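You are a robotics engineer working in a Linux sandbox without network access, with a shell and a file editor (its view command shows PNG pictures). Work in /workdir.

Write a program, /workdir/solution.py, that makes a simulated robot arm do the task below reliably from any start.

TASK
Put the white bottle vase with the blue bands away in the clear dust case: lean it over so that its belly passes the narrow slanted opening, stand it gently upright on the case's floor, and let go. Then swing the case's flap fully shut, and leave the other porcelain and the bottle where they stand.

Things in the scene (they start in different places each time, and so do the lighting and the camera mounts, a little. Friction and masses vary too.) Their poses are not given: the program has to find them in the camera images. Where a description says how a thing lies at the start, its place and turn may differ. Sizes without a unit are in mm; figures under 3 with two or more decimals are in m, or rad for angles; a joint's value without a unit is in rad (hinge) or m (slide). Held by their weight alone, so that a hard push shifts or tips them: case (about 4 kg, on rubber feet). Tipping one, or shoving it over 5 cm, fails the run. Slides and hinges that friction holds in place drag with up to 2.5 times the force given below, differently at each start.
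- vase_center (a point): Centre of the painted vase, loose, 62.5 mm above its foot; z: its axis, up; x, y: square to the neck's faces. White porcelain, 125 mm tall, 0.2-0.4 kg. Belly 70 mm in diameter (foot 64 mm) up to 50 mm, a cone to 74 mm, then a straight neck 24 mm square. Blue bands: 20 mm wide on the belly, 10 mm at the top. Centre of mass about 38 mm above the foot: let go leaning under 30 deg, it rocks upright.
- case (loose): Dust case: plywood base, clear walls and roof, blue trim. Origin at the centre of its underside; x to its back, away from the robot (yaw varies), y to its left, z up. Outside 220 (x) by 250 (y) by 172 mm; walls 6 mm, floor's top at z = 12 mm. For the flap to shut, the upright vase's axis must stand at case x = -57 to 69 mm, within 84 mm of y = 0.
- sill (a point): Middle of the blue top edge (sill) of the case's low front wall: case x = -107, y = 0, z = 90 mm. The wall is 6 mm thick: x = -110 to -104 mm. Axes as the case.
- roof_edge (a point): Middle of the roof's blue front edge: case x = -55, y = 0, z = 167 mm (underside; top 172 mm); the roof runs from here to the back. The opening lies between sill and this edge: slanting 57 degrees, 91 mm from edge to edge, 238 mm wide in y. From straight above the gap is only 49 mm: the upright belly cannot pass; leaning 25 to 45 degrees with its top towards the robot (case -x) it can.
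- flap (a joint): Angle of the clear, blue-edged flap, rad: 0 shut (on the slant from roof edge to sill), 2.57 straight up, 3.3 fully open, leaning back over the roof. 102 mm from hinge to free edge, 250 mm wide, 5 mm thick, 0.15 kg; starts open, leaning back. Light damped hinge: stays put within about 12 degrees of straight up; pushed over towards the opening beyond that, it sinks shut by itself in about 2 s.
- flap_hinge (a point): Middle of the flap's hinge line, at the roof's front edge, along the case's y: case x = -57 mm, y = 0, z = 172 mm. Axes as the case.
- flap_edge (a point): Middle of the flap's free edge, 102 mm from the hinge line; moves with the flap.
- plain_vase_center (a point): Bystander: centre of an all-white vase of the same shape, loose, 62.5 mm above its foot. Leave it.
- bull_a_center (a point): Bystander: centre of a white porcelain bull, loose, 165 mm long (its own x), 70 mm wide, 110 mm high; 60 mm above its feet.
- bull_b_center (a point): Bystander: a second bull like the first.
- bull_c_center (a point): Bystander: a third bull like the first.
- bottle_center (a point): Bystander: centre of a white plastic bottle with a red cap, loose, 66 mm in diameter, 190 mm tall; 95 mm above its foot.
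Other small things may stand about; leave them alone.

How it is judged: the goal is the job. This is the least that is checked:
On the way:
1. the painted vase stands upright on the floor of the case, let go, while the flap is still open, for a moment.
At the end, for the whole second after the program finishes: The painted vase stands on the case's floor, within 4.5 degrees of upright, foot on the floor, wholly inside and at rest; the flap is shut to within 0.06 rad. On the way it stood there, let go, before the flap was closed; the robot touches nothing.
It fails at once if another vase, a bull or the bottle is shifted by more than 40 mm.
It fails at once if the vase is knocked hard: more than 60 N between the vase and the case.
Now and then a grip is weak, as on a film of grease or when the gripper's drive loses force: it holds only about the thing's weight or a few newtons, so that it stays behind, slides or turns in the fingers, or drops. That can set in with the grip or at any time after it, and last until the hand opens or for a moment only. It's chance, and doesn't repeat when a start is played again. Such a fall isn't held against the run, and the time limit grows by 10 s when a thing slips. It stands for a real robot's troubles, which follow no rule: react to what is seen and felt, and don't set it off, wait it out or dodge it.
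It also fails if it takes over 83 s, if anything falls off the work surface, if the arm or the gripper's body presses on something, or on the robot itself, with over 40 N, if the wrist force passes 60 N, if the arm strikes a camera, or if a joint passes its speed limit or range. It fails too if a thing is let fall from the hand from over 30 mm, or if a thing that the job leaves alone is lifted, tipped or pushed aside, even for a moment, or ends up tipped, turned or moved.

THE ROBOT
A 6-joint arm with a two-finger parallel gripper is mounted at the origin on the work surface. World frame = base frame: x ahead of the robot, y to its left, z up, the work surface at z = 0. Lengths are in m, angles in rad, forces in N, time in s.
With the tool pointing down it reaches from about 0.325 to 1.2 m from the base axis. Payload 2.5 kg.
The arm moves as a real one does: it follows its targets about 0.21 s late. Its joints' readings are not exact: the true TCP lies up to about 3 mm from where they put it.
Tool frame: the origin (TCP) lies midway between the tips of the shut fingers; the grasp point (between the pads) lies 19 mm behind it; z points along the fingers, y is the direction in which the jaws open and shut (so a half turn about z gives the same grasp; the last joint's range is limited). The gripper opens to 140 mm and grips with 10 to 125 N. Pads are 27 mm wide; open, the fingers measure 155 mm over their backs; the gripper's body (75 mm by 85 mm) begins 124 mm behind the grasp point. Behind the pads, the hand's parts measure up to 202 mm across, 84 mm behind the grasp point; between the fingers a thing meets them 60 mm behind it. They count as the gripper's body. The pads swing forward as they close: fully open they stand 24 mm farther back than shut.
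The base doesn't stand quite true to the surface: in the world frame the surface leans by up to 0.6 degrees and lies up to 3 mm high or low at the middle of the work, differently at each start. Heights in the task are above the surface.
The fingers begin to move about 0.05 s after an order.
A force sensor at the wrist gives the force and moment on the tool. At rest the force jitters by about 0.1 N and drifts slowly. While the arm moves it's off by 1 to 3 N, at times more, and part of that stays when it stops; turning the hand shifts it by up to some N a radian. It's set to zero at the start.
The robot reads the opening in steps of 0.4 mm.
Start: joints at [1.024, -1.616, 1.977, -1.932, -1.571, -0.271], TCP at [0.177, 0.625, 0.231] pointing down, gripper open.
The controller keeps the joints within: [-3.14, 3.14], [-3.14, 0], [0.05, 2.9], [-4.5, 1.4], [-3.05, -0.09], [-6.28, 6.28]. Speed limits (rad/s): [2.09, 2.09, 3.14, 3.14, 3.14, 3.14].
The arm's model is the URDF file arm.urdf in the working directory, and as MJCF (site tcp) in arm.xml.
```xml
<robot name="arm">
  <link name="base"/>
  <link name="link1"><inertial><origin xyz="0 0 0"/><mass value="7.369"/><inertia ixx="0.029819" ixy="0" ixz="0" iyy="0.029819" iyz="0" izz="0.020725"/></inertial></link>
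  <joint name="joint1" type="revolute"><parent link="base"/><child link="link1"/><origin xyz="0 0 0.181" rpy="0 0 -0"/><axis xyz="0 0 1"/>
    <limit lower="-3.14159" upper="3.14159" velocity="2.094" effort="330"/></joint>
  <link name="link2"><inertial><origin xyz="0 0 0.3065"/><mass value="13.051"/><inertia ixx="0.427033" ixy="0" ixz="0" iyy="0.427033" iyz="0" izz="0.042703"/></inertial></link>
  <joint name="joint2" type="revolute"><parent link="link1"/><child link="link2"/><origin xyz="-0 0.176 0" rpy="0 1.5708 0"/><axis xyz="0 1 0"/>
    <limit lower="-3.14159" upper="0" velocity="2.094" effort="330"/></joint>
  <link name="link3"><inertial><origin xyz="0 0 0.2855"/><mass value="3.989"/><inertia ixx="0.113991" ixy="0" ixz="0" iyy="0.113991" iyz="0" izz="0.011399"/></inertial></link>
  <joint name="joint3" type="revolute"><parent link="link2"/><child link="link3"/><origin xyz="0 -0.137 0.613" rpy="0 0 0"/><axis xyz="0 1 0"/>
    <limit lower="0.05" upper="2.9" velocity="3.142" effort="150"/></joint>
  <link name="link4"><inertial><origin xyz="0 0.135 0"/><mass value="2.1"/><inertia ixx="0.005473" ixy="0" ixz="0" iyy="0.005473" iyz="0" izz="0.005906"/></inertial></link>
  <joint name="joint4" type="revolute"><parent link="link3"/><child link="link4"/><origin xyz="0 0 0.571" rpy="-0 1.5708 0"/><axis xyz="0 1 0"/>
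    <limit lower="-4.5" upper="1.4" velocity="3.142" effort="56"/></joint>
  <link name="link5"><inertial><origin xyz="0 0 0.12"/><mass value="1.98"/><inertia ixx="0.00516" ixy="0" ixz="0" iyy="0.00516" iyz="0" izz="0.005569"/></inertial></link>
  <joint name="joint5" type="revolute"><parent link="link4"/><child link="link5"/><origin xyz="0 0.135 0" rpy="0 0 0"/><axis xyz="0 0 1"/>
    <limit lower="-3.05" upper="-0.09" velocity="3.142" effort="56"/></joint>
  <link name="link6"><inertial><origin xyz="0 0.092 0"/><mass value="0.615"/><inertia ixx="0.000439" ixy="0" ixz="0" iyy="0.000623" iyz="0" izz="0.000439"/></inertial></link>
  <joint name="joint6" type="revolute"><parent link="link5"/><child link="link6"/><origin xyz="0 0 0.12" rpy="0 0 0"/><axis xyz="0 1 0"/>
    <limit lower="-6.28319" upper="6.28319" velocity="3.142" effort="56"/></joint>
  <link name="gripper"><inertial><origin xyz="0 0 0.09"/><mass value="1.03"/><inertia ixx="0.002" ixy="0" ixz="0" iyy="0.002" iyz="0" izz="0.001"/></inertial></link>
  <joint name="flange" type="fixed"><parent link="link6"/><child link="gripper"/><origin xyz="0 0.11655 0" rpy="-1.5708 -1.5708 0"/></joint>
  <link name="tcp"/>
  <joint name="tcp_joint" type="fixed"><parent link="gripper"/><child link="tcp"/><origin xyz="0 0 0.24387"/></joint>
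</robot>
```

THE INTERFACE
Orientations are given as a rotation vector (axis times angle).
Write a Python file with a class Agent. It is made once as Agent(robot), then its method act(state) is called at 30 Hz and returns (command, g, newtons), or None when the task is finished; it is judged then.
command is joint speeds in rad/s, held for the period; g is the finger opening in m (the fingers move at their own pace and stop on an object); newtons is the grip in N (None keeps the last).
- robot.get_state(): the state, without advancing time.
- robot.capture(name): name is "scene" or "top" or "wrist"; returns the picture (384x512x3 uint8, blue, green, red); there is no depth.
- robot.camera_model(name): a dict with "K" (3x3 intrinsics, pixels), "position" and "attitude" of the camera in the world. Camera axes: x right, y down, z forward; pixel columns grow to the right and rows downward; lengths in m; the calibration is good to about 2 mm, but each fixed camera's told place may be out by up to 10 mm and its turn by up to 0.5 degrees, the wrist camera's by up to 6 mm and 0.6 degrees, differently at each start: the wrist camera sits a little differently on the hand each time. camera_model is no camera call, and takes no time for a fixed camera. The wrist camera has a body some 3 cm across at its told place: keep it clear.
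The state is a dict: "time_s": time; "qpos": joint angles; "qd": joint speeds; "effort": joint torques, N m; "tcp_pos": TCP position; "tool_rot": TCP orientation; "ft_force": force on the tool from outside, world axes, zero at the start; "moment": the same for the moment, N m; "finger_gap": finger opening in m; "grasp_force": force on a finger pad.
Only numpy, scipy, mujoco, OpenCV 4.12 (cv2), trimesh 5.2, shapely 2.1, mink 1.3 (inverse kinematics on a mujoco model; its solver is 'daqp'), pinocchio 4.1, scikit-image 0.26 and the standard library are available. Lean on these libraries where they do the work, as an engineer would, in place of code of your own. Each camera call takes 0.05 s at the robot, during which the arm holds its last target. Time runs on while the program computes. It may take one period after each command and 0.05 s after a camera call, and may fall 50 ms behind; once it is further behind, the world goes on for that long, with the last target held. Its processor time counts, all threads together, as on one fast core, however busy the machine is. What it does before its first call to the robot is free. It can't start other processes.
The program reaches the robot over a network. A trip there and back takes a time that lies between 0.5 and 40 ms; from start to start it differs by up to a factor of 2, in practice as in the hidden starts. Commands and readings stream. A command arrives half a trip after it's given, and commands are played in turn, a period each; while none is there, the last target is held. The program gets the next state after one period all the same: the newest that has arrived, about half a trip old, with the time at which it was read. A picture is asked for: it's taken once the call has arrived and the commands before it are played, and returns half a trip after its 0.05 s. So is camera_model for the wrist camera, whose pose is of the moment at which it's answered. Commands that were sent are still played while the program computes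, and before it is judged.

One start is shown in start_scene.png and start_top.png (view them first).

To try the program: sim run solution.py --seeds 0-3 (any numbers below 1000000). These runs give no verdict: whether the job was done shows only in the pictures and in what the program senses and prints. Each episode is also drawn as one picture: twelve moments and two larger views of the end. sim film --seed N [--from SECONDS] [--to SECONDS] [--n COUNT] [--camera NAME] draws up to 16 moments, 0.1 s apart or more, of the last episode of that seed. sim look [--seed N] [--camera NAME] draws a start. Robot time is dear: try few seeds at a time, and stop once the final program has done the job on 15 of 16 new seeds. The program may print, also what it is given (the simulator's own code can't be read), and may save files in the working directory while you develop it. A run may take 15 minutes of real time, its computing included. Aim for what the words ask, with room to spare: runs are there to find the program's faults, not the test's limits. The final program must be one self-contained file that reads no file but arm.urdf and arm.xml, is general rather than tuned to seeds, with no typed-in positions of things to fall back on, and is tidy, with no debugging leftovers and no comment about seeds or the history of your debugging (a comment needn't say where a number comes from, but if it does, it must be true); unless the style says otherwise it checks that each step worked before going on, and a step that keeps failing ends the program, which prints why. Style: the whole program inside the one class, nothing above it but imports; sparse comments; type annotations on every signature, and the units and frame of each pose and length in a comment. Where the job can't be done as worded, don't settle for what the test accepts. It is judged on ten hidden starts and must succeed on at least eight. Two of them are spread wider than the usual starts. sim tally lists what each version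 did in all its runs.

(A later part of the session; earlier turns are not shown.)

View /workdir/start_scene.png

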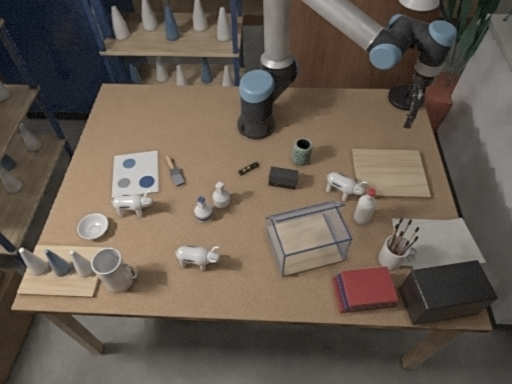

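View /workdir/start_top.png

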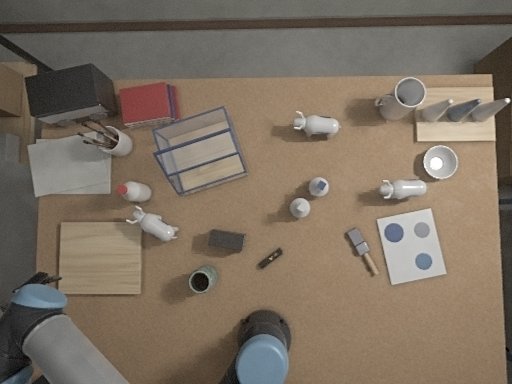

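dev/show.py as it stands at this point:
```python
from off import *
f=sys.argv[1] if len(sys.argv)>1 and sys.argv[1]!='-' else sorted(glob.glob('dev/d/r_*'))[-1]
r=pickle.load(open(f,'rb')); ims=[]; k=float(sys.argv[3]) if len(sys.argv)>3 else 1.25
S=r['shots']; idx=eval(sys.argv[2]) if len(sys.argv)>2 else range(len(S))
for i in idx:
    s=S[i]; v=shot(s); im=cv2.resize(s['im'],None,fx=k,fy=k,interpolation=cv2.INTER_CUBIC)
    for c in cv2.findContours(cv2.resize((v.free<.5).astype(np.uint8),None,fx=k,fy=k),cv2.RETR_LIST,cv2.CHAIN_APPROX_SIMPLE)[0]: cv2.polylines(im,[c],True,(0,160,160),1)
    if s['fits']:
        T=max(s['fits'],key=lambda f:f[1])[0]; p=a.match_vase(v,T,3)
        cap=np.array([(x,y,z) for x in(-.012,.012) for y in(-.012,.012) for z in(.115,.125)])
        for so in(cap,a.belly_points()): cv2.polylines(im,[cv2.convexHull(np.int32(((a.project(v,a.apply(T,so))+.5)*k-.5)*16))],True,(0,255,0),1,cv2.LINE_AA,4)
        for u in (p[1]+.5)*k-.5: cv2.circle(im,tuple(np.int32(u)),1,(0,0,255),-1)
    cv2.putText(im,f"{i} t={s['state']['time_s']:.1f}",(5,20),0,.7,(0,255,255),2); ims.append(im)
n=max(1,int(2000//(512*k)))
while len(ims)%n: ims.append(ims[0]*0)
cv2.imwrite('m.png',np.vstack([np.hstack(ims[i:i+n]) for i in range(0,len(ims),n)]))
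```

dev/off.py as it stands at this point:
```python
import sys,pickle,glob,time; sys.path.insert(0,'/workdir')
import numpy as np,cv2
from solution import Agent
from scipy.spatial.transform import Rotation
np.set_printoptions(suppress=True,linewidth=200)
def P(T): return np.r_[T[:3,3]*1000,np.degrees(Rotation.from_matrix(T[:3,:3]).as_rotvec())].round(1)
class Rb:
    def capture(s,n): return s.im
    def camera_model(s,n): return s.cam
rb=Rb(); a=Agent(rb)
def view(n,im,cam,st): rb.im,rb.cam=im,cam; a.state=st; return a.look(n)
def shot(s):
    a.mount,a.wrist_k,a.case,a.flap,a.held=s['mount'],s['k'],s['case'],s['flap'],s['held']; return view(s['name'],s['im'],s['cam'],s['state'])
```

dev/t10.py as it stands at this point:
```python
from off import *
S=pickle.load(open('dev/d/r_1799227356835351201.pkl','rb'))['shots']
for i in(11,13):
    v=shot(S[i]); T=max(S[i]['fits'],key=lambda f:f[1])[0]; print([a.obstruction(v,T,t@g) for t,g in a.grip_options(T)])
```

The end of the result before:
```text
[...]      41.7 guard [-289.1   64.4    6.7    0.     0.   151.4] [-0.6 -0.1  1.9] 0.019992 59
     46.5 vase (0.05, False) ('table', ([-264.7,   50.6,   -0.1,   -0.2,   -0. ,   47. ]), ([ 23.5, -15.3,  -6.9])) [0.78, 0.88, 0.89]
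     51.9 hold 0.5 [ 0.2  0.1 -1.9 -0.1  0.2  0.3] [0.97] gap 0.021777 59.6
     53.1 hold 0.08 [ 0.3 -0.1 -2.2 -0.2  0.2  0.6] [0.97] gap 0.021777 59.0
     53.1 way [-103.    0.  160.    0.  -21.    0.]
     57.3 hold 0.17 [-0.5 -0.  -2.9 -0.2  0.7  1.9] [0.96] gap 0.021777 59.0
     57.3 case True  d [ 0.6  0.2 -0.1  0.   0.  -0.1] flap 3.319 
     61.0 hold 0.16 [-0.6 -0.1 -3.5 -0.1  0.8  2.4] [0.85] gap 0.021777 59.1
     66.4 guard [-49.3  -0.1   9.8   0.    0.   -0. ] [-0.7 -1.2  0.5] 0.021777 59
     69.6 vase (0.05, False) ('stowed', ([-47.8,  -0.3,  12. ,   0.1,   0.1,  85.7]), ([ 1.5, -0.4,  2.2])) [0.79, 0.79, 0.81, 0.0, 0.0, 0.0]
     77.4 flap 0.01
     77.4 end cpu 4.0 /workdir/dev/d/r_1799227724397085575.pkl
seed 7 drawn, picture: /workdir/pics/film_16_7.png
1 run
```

```bash
cd /workdir; python3 dev/show.py - '[11,12,13,17,18,19]' 1.3; python3 - <<'E'
import pickle,numpy as np
L=pickle.load(open('dev/d/r_1799227724397085575.pkl','rb'))['log']; n=np.linalg.norm(L[:,7:10],axis=1); print([(round(t,2),round(f)) for t,f in np.c_[L[:,0],n][n>7].tolist()])
E
```

View /workdir/m.png

```text
[(14.38, 9), (41.33, 17), (41.36, 25), (41.39, 22), (41.42, 17), (41.46, 13), (41.49, 10), (41.52, 7)]
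```

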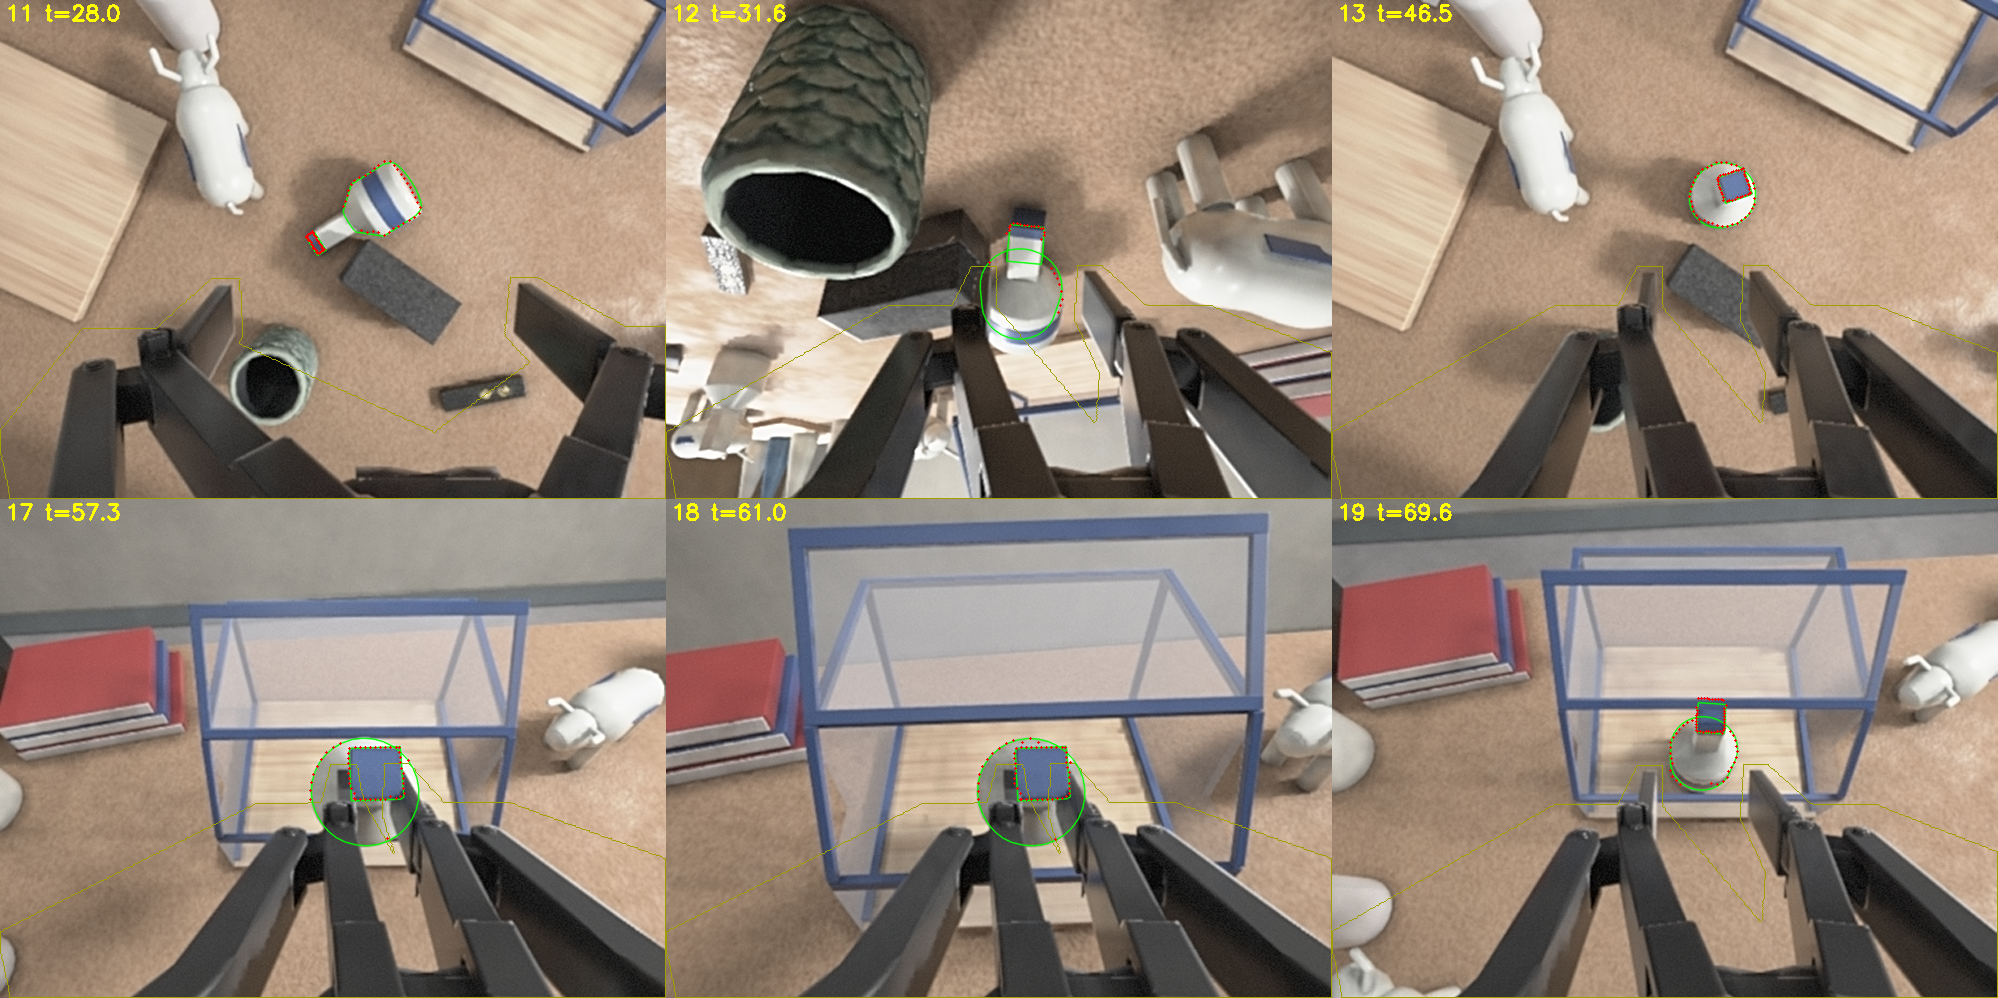

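```bash
cd /workdir; cat > dev/t11.py <<'E'
from off import *
S=pickle.load(open('dev/d/r_1799227356835351201.pkl','rb'))['shots']+pickle.load(open('dev/d/r_1799227724397085575.pkl','rb'))['shots'][11:12]
for zb in(.008,.014,.02):
    a.belly_points=lambda: np.array([(r*np.cos(t),r*np.sin(t),z) for t in np.arange(32)*np.pi/16 for r,z in((.0317,0),(.0346,zb),(.0346,.05),(.014,.074))])
    for i in(11,13,15,-1):
        v=shot(S[i]); T=max(S[i]['fits'],key=lambda f:f[1])[0]; T=a.measure_vase(v,T,.2,True); print(zb,i,(a.in_case(T)[2,2:]*1000).round(),a.match_vase(v,T,3)[3].round(2))
v=shot(S[13]); c=np.int32(a.project(v,a.apply(max(S[13]['fits'],key=lambda f:f[1])[0],np.array([0,0,.06]))))-55
cv2.imwrite('m.png',cv2.resize(S[13]['im'][c[1]:c[1]+110,c[0]:c[0]+110],None,fx=7,fy=7,interpolation=cv2.INTER_CUBIC))
E
python3 dev/t11.py; sed -n 1,420p solution.py
```

View /workdir/m.png

```text
0.008 11 [39. 30.] 0.79
0.008 13 [12. 34.] 0.97
0.008 15 [35. 32.] 0.99
0.008 -1 [78. 27.] 0.81
0.014 11 [76. 26.] 0.79
0.014 13 [-28.  37.] 0.96
0.014 15 [27. 32.] 0.99
0.014 -1 [77. 27.] 0.79
0.02 11 [43. 30.] 0.79
0.02 13 [-21.  37.] 0.97
0.02 15 [33. 32.] 0.99
0.02 -1 [79. 27.] 0.73
from itertools import product
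from types import SimpleNamespace
from typing import Any, Callable, Generator, Iterable, Sequence

import cv2
import mink
import mujoco
import numpy as np
from scipy.interpolate import PchipInterpolator
from scipy.optimize import least_squares
from scipy.spatial.transform import Rotation
from shapely import LineString, box


class Agent:
    """Stands the painted vase in the dust case and shuts the flap.

    Lengths are in m and angles in rad. A pose is a 4x4 matrix, in the world frame unless its comment
    says otherwise. The vase's frame has its origin at the middle of the foot and z along the axis.
    """

    RATE = 30.0  # Hz
    FLOOR = 0.012  # m, case frame
    HINGE = np.array([-0.057, 0.0, 0.172])  # m, case frame
    FLAP_SLANT = np.radians(237)  # rad, direction of the shut flap from case x towards case z
    FLAP_OPEN = 3.3  # rad
    GRIP_POINT = (-0.005, 0.0, 0.086)  # m, TCP in the vase's frame
    GRIP_TILT = np.radians(25)  # rad, tool against the vase's axis: keeps the fingers off the roof
    GRIP_FORCE = 60.0  # N
    NECK = 0.024  # m, width
    GAP_OPEN = 0.050  # m, finger opening around the neck
    CARRY_HEIGHT = 0.155  # m, foot above the table: clears the other porcelain
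    SAFE_HEIGHT = 0.28  # m, TCP above the table: clears the open flap
    WRIST_ROOM = 0.30  # m, least comfortable distance of the wrist from the base axis
    READY = np.array((0.0, -1.7, 2.3, -2.6, -1.57, 0.0))  # rad, joints: elbow up, tool ahead and down
    # Way in: the foot's x and z (m, case frame), the lean (degrees), the share of the sideways swing.
    WAY_IN = np.array([
        (-0.1030, 0.1600, 21, 1.0), (-0.0830, 0.1305, 29.5, 1.0), (-0.0670, 0.1110, 33, 1.0),
        (-0.0523, 0.0885, 33, 1.0), (-0.0360, 0.0670, 30, 0.8), (-0.0370, 0.0380, 18, 0.3),
        (-0.0450, 0.0230, 6.5, 0.05), (-0.0490, 0.0180, 0, 0.0)])

    def __init__(self, robot: Any) -> None:
        self.robot = robot
        self.model = self.build_model()
        self.kin = mink.Configuration(self.model)
        self.reach = mink.FrameTask("tcp", "site", position_cost=1.0, orientation_cost=0.3, lm_damping=0.1)
        self.limits = [mink.ConfigurationLimit(self.model, min_distance_from_limits=0.04)]
        self.state: dict[str, Any] = {}
        self.q = np.zeros(6)  # rad, the arm's joint target
        self.gap = 0.14  # m, ordered finger opening
        self.mount = np.eye(4)  # wrist camera in the tool frame
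        self.wrist_k = np.eye(3)  # px, wrist camera intrinsics
        self.case = np.eye(4)
        self.flap = self.FLAP_OPEN  # rad
        self.held: np.ndarray | None = None  # vase in the tool frame while gripped
        self.home = np.eye(4)  # where the vase last stood on the table
        self.blocked: set[int] = set()  # grip options that ran into something
        self.job = self.run()

    def act(self, state: dict[str, Any]) -> tuple[np.ndarray, float, float] | None:
        self.state = state
        try:
            target = next(self.job, None)
        except RuntimeError as reason:
            print(f"Stopped at {state['time_s']:.1f} s: {reason}")
            return None
        if target is None:
            return None
        speeds = (target - self.q) * self.RATE
        self.q = target
        return speeds, self.gap, self.GRIP_FORCE

    # ---- The job. Each step yields one joint target per period.

    def run(self) -> Generator:
        self.q = np.array(self.state["qpos"])
        camera = self.robot.camera_model("wrist")
        self.wrist_k = camera["K"]
        self.mount = np.linalg.inv(self.tool()) @ self.pose(camera["position"], camera["attitude"])
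        aside = self.pose((0, 0, 0.09)) @ self.tool()
        overview = self.look("top"), self.look("scene")
        self.case = self.search_case(overview[0], self.pose((0.62, 0, 0)), (0.26, 0.48, 0.9), 0.010)
        vase = self.search_table(*overview, anyhow=False)
        yield from self.move([aside], 0.4, settle=False)
        yield from self.survey_case()
        for _ in range(7):
            vase, view = yield from self.locate_vase(vase, aside)
            place = self.place_of(vase)
            if place == "stowed":
                yield from self.shut_flap()
                return
            if place == "table":
                self.home = vase
            if (yield from self.grip(vase, view)):
                if place == "lying":
                    yield from self.stand_on_table([self.apply(vase, np.array((0, 0, 0.04))), self.home[:3, 3]])
                elif place == "inside":
                    yield from self.push_deeper()
                elif place == "perched" or (yield from self.lift()):
                    yield from self.put_in()
            vase = yield from self.let_go(vase)
        raise RuntimeError("the vase is still not in the case after repeated tries")

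    def survey_case(self) -> Generator:
        """Measures the case, and the wrist camera's mounting error, from three sides."""
        # The TCP (m, case frame), then the tool's heading and tilt (degrees).
        stations = ((-0.07, -0.01, 0.33, 55, 15), (-0.135, 0, 0.24, 0, 35), (-0.06, 0.02, 0.32, -50, 20))
        for _ in range(2):
            views = []
            for x, y, z, heading, tilt in stations:
                yield from self.travel([self.case @ self.aim((x, y, z), *np.radians((heading, tilt)))], 0.5)
                views.append(self.look("wrist"))
                if len(views) == 1:
                    self.case = self.search_case(views[0], self.case, (0.04, 0.04, 0.1), 0.003)
            if self.fit_case(views, calibrate=True):
                return
        raise RuntimeError("the case's blue trim was not found")

    def locate_vase(self, guess: np.ndarray, aside: np.ndarray) -> Generator:
        """Returns the vase's pose and the wrist picture that shows it, looking ever farther around the guess."""
        self.gap = self.GAP_OPEN
        for stage in ("close", "far", "fixed cameras"):
            if stage == "far":
                self.gap = 0.14  # m: the fingers hide less
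                yield from self.travel([self.above(guess, 0.42)], 0.4)
                view = self.look("wrist")
                found = self.measure_vase(view, guess, 0.4, anyhow=True)
                if found is None:
                    continue
                guess = found
            if stage == "fixed cameras":
                yield from self.travel([aside], 0.5)
                guess = self.search_table(self.look("top"), self.look("scene"), anyhow=True)
            stations = [self.above(guess, self.SAFE_HEIGHT)]
            if self.place_of(guess) in ("perched", "inside", "stowed"):
                spot = (-0.05, np.clip(self.in_case(guess)[1, 3], -0.05, 0.05), 0)  # m, case frame
                stations = [self.case @ self.pose(spot, (0, 0, turn)) @ self.aim((-0.095, 0.02, 0.245), 0, 0.6)
                            for turn in (0, 0.3, -0.3, 0.6, -0.6)]
            yield from self.travel(stations, 0.35)
            view = self.look("wrist")
            for radius, anyhow in ((0.05, False), (0.2, True)):
                vase = self.measure_vase(view, guess, radius, anyhow)
                if vase is not None:
                    return vase, view
        raise RuntimeError("the painted vase was not found")

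    def place_of(self, vase: np.ndarray) -> str:
        local = self.in_case(vase)
        x, y, z = local[:3, 3]
        if local[2, 2] < 0.5:
            return "lying"
        if abs(x) > 0.125 or abs(y) > 0.125:
            return "table"
        if z > 0.06:
            return "perched"
        return "stowed" if -0.055 < x < 0.066 and abs(y) < 0.081 and z < 0.02 else "inside"

    def grip(self, vase: np.ndarray, view: SimpleNamespace) -> Generator:
        """Closes the fingers on the neck. Returns whether they hold it."""
        self.gap = self.GAP_OPEN
        lying = self.place_of(vase) == "lying"
        options = list(enumerate(self.grip_options(vase)))
        if lying:
            options.sort(key=lambda o: self.obstruction(view, vase, o[1][0] @ o[1][1]) // 3)
        for number, (turned, grip) in options:
            near = turned @ grip @ self.pose((0, 0, -0.09 if lying else -0.075))
            if number not in self.blocked and self.plan(self.overhead(near) + [turned @ grip]) is not None:
                break
        else:
            raise RuntimeError("there is no clear way to the vase's neck")
        yield from self.move(self.overhead(near), 0.3)
        closer, quality = self.fit_vase(self.look("wrist"), vase, (0.003, 0.003, 0.0005, 0.003, 0.003, 0.1))
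        if quality > 0.6:
            turned = closer @ np.linalg.inv(vase) @ turned
        if not (yield from self.move([turned @ grip], 0.03 if lying else 0.06, guard=self.bump(5), check=False)):
            self.blocked.add(number)
            return False
        self.blocked.clear()
        self.gap = 0.0
        yield from self.wait(1.0, lambda: self.state["grasp_force"] > 0.8 * self.GRIP_FORCE)
        yield from self.wait(0.25)
        self.held = np.linalg.inv(grip)
        return not self.weak()

    def grip_options(self, vase: np.ndarray) -> list[tuple[np.ndarray, np.ndarray]]:
        """The vase's pose turned about its axis, each with a tool pose in that frame; the best first."""
        def facing(direction: np.ndarray) -> np.ndarray:
            x, y, _ = direction @ vase[:3, :3]
            return vase @ self.pose(turn=(0, 0, np.arctan2(y, x)))

        if self.place_of(vase) == "lying":
            return [(facing(-self.case[:3, 2]), self.aim((0, 0, height), 0, np.radians(tilt)) @ self.pose((0, 0, 0.012)))
                    for tilt, height in ((55, 0.103), (68, 0.099), (42, 0.105), (80, 0.096), (92, 0.092), (92, 0.105))]
        square = sorted((vase @ self.pose(turn=(0, 0, k * np.pi / 2)) for k in range(4)),
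                        key=lambda v: -v[:3, 0] @ self.case[:3, 0])
        # Failing those, the closing fingers twist the neck square.
        twisted = [facing(self.case[:3, 0]) @ self.pose(turn=(0, 0, k * np.pi / 4)) for k in (0, 1, -1, 2, -2)]
        return [(v, self.aim(self.GRIP_POINT, 0, self.GRIP_TILT)) for v in square[:3] + twisted]

    def lift(self) -> Generator:
        """Lifts the vase off the table. Returns whether it came along; if not, it is set down again."""
        self.check_hold(self.look("wrist"))
        start = self.tool()
        yield from self.move([self.pose((0, 0, 0.015)) @ start], 0.05, guard=self.dropped, check=False)
        if not self.weak() and self.check_hold(self.look("wrist")) < 1:
            return True
        yield from self.touch_down(0.02, 0.012)
        return False

    def put_in(self) -> Generator:
        """Takes the vase through the opening and stands it on the floor, or back on the table if it slips."""
        approach, way = self.choose_way()
        bump = self.bump(12)
        clear = yield from self.carry(approach, 0.22, guard=lambda: bump() or self.weak(), settle=False)
        if clear:
            clear = yield from self.carry([self.case @ way[0]], 0.12, guard=lambda: bump() or self.weak())
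        if clear:
            view = self.look("wrist")
            clear = self.check_hold(view) < 2
            self.fit_case([view], calibrate=False)
        vases = [self.case @ v for v in way]
        if clear and self.can_carry(vases):
            bump = self.bump(8)
            yield from self.carry(vases[:9], 0.05, guard=lambda: bump() or self.dropped())
            if self.dropped():
                return
            foot = (self.tool() @ self.held)[:3, 3]
            index = int(np.argmin([np.linalg.norm(v[:3, 3] - foot) for v in vases]))
            if way[index][2, 3] < 0.08:  # the belly is past the sill
                yield from self.stand_in_case(vases[index + 1:])
                return
            yield from self.carry(vases[index::-1], 0.05, guard=self.bump(20), check=False)
        if not self.dropped():
            yield from self.put_back()

    def stand_in_case(self, vases: Sequence[np.ndarray]) -> Generator:
        """Rights the vase along the rest of the way in, as it now sits in the hand, and lowers it to the floor."""
        before = self.held
        self.check_hold(self.look("wrist"))
        if not self.can_carry(vases):
            self.held = before
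        bump = self.bump(7)
        if (yield from self.carry(vases, 0.05, guard=lambda: bump() or self.dropped(), check=False)):
            yield from self.touch_down(0.03, 0.007)

    def put_back(self) -> Generator:
        """Returns a vase that is slipping to where it stood, to grip it afresh."""
        local = self.in_case(self.tool() @ self.held)
        if local[2, 2] < 0.99:
            upright = self.case @ self.pose((min(local[0, 3], -0.16), local[1, 3], self.CARRY_HEIGHT + 0.01))
            tool = self.eased(upright @ np.linalg.inv(self.held))
            if self.plan([tool]) is not None:
                yield from self.move([tool], 0.12, guard=self.dropped)
        if not self.dropped():
            self.check_hold(self.look("wrist"))
            yield from self.stand_on_table([self.home[:3, 3]])

    def stand_on_table(self, spots: Sequence[np.ndarray]) -> Generator:
        """Stands the held vase on the table at the first of the world points (m) that the arm can reach."""
        jaws = self.in_case(self.tool())[:3, 1]
        # Gripped from the side, it is left to rock the last bit upright, which keeps the wrist high.
        lean = np.clip(np.arccos(-self.held[2, 2]) - 1.0, 0, 0.4)
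        for spot, turn in product(spots, np.radians((0, 35, -35, 70, -70, 105, -105, 140, -140, 175))):
            x, y, _ = self.apply(np.linalg.inv(self.case), spot)
            heading = np.arctan2(jaws[0], -jaws[1]) + turn
            goal = self.case @ self.pose((x, y, 0.032 * lean), (0, 0, heading)) @ self.pose(turn=(0, lean, 0))
            if self.can_carry([goal], self.READY) and self.can_carry((vases := self.route(goal)) + [goal]):
                break
        else:
            raise RuntimeError("there is no clear way to stand the vase on the table")
        bump = self.bump(12)
        yield from self.carry(vases + [self.pose((0, 0, 0.035)) @ goal], 0.22,
                              guard=lambda: bump() or self.dropped(), check=False)
        yield from self.touch_down(self.in_case(self.tool() @ self.held)[2, 3] + 0.012, 0.02)

    def route(self, goal: np.ndarray) -> list[np.ndarray]:
        """Poses of the held vase up, around the case's front corner and on to above the goal."""
        start, end = self.in_case(self.tool() @ self.held), self.in_case(goal)
        if start[2, 2] > 0.9 and np.linalg.norm((start - end)[:2, 3]) < 0.02:
            return []
        if abs(start[1, 3]) < 0.125:
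            start[0, 3] = min(start[0, 3], -0.125)
        start[2, 3] = max(start[2, 3], self.CARRY_HEIGHT)
        end[2, 3] = max(end[2, 3], self.CARRY_HEIGHT)
        stops = [start, end]
        beside = max(start[1, 3], end[1, 3], key=abs)
        line = LineString([start[:2, 3], end[:2, 3]])
        if abs(beside) > 0.125 and line.distance(box(-0.09, -0.125, 0.11, 0.125)) < 0.055:
            corner = end.copy()
            corner[:2, 3] = -0.17, np.sign(beside) * 0.19
            stops.insert(1, corner)
        return [self.eased(self.case @ stop @ np.linalg.inv(self.held)) @ self.held for stop in stops]

    def push_deeper(self) -> Generator:
        """Moves a vase that stands in the case to where the flap clears it."""
        start = self.pose((0, 0, 0.006)) @ self.tool() @ self.held
        side = np.clip(self.in_case(start)[1, 3], -0.04, 0.04)
        goal = self.case @ self.pose((self.WAY_IN[-1, 0], side, self.WAY_IN[-1, 1]))
        yield from self.carry([start, goal], 0.03, guard=self.bump(12), check=False)
        yield from self.touch_down(0.016, 0.007)

    def touch_down(self, depth: float, speed: float) -> Generator:
        """Lowers the vase by up to depth m, at speed m/s, until the surface takes its weight."""
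        if self.dropped():
            return
        bump = self.bump(3.5)
        goal = self.pose((0, 0, -depth)) @ self.tool()
        yield from self.move([goal], speed, guard=lambda: bump() or self.dropped(), check=False)

    def let_go(self, guess: np.ndarray) -> Generator:
        """Opens the fingers and draws them back. Returns where the vase should be."""
        if self.held is not None:
            guess = self.tool() @ self.held
        self.held, self.gap = None, self.GAP_OPEN
        if not (yield from self.wait(2.0, lambda: self.state["finger_gap"] > self.GAP_OPEN - 0.004)):
            raise RuntimeError("the fingers do not open")
        for back in (0.09, 0.06, 0.03):
            goal = self.tool() @ self.pose((0, 0, -back))
            if self.plan([goal]) is not None:
                yield from self.move([goal], 0.1)
                break
        return guess

    def dropped(self) -> bool:
        return self.state["finger_gap"] < self.NECK / 2

    def weak(self) -> bool:
        return self.dropped() or self.state["grasp_force"] < self.GRIP_FORCE / 2

    def choose_way(self) -> tuple[list[np.ndarray], list[np.ndarray]]:
        """Vase poses to the opening, and through it (case frame), swung sideways if the arm needs the room."""
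        profile = PchipInterpolator(np.arange(len(self.WAY_IN)), self.WAY_IN)
        slant = np.array([np.cos(self.FLAP_SLANT), 0, np.sin(self.FLAP_SLANT)])
        belly = self.pose((0, 0, 0.03))
        options = product((0, 0.04, -0.04), np.radians((0, 10, -10, 20, -20, 30, -30, 40, -40, 48, -48)))
        for y, swing in sorted(options, key=lambda o: abs(o[0]) * 3 + abs(o[1])):
            way = []
            for x, z, lean, share in profile(np.linspace(0, len(self.WAY_IN) - 1, 15)):
                vase = self.pose((x, y, z), (0, -np.radians(lean), 0)) @ belly
                vase[:3, :3] = self.pose(turn=slant * swing * share)[:3, :3] @ vase[:3, :3]
                way.append(vase @ np.linalg.inv(belly))
            for turn in (0, np.sign(swing) * 0.6):
                front = self.pose((-0.15, way[0][1, 3], self.CARRY_HEIGHT + 0.005), (0, 0, turn))
                approach = self.route(self.case @ front)
                if self.can_carry([self.case @ v for v in way[::-1]], self.READY, 0.003) \
                        and self.can_carry(approach + [self.case @ v for v in way]):
                    return approach, way
        raise RuntimeError("the arm cannot reach through the opening")

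    def shut_flap(self) -> Generator:
        """Pushes the flap over from behind with the shut fingertips, and watches it sink shut."""
        self.gap = 0.0
        station = self.eased(self.case @ self.aim((-0.14, 0, 0.29), 0, 0.3))
        for _ in range(4):
            if self.flap > 2.2:
                arc = []
                for angle in np.linspace(self.flap + 0.15, 1.9, 9):
                    edge = self.apply(self.flap_pose(angle), np.array((0.098, 0, 0)))  # m, case frame
                    arc.append(self.case @ self.aim(edge + (0.021, 0, -0.016), 0, 0))
                over = self.eased(self.case @ self.aim((-0.1, 0, 0.31), 0, 0.2))
                if (yield from self.move([over, self.pose((0, 0, 0.08)) @ arc[0], arc[0]], 0.25, self.bump(12))):
                    yield from self.move(arc, 0.08, guard=self.bump(15), check=False, settle=False)
                yield from self.move([self.pose((0, 0, 0.06)) @ self.tool(), station], 0.2, check=False)
            yield from self.wait(1.2)
            self.flap = self.measure_flap(self.look("wrist"))
            if self.flap < 0.05:
                return
        raise RuntimeError(f"the flap stays open by {self.flap:.2f} rad")

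    # ---- Motion

    def wait(self, seconds: float, until: Callable[[], bool] = lambda: False) -> Generator:
        for _ in range(round(seconds * self.RATE)):
            if until():
                return True
            yield self.q
        return False

    def bump(self, newtons: float) -> Callable[[], bool]:
        """A guard that fires once the wrist force has changed by this much."""
        before = np.array(self.state["ft_force"])
        return lambda: np.linalg.norm(self.state["ft_force"] - before) > newtons

    def travel(self, goals: Sequence[np.ndarray], speed: float) -> Generator:
        """Moves the empty hand, at speed m/s, to the first tool pose it can reach, or else near the first."""
        for goal in [*goals, self.eased(goals[0])]:
            if min(self.tool()[2, 3], goal[2, 3]) > 0.17 and self.plan([goal], spare=0.009) is not None:
                return (yield from self.move([goal], speed))
            if self.plan(self.overhead(goal)) is not None:
                return (yield from self.move(self.overhead(goal), speed))
        raise RuntimeError("the arm cannot reach its viewpoint")

    def overhead(self, goal: np.ndarray) -> list[np.ndarray]:
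        """Tool poses up from here, across above the case, and down to the goal."""
        ups = [self.pose((0, 0, max(0.0, self.SAFE_HEIGHT - tool[2, 3]))) @ tool for tool in (self.tool(), goal)]
        if ups[0][2, 2] > -0.75:  # a steeply tilted hand is pointed down before it is turned
            ups[0] = self.aim(ups[0][:3, 3], np.arctan2(ups[0][0, 1], -ups[0][1, 1]), 0)
        return [self.eased(ups[0]), self.eased(ups[1]), goal]

    def carry(self, vases: Sequence[np.ndarray], speed: float, **options: Any) -> Generator:
        """Moves the held vase through the given poses, at speed m/s."""
        return (yield from self.move([v @ np.linalg.inv(self.held) for v in vases], speed, **options))

    def can_carry(self, vases: Sequence[np.ndarray], seed: np.ndarray | None = None, spare: float = 0.0) -> bool:
        """Whether the held vase can pass these poses: from here, or from the first if given joint angles near it."""
        tools = [v @ np.linalg.inv(self.held) for v in vases]
        if seed is None:
            return self.plan(tools) is not None
        q = self.solve(tools[0], seed)
        return q is not None and self.plan(tools, q, spare=spare) is not None

    def move(self, tools: Sequence[np.ndarray], speed: float, guard: Callable[[], bool] = lambda: False,
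             check: bool = True, settle: bool = True) -> Generator:
        """Moves the tool through the given poses, at speed m/s. Returns False if the guard stopped it."""
        path = self.plan(tools, check=check)
        if path is None:
            raise RuntimeError("the arm has no clear path")
        joints, lengths = path
        knots = np.r_[0, np.cumsum(np.maximum(lengths / speed, np.abs(np.diff(joints, axis=0)).max(1) / 1.3) + 1e-4)]
        ramp = np.hanning(16)
```

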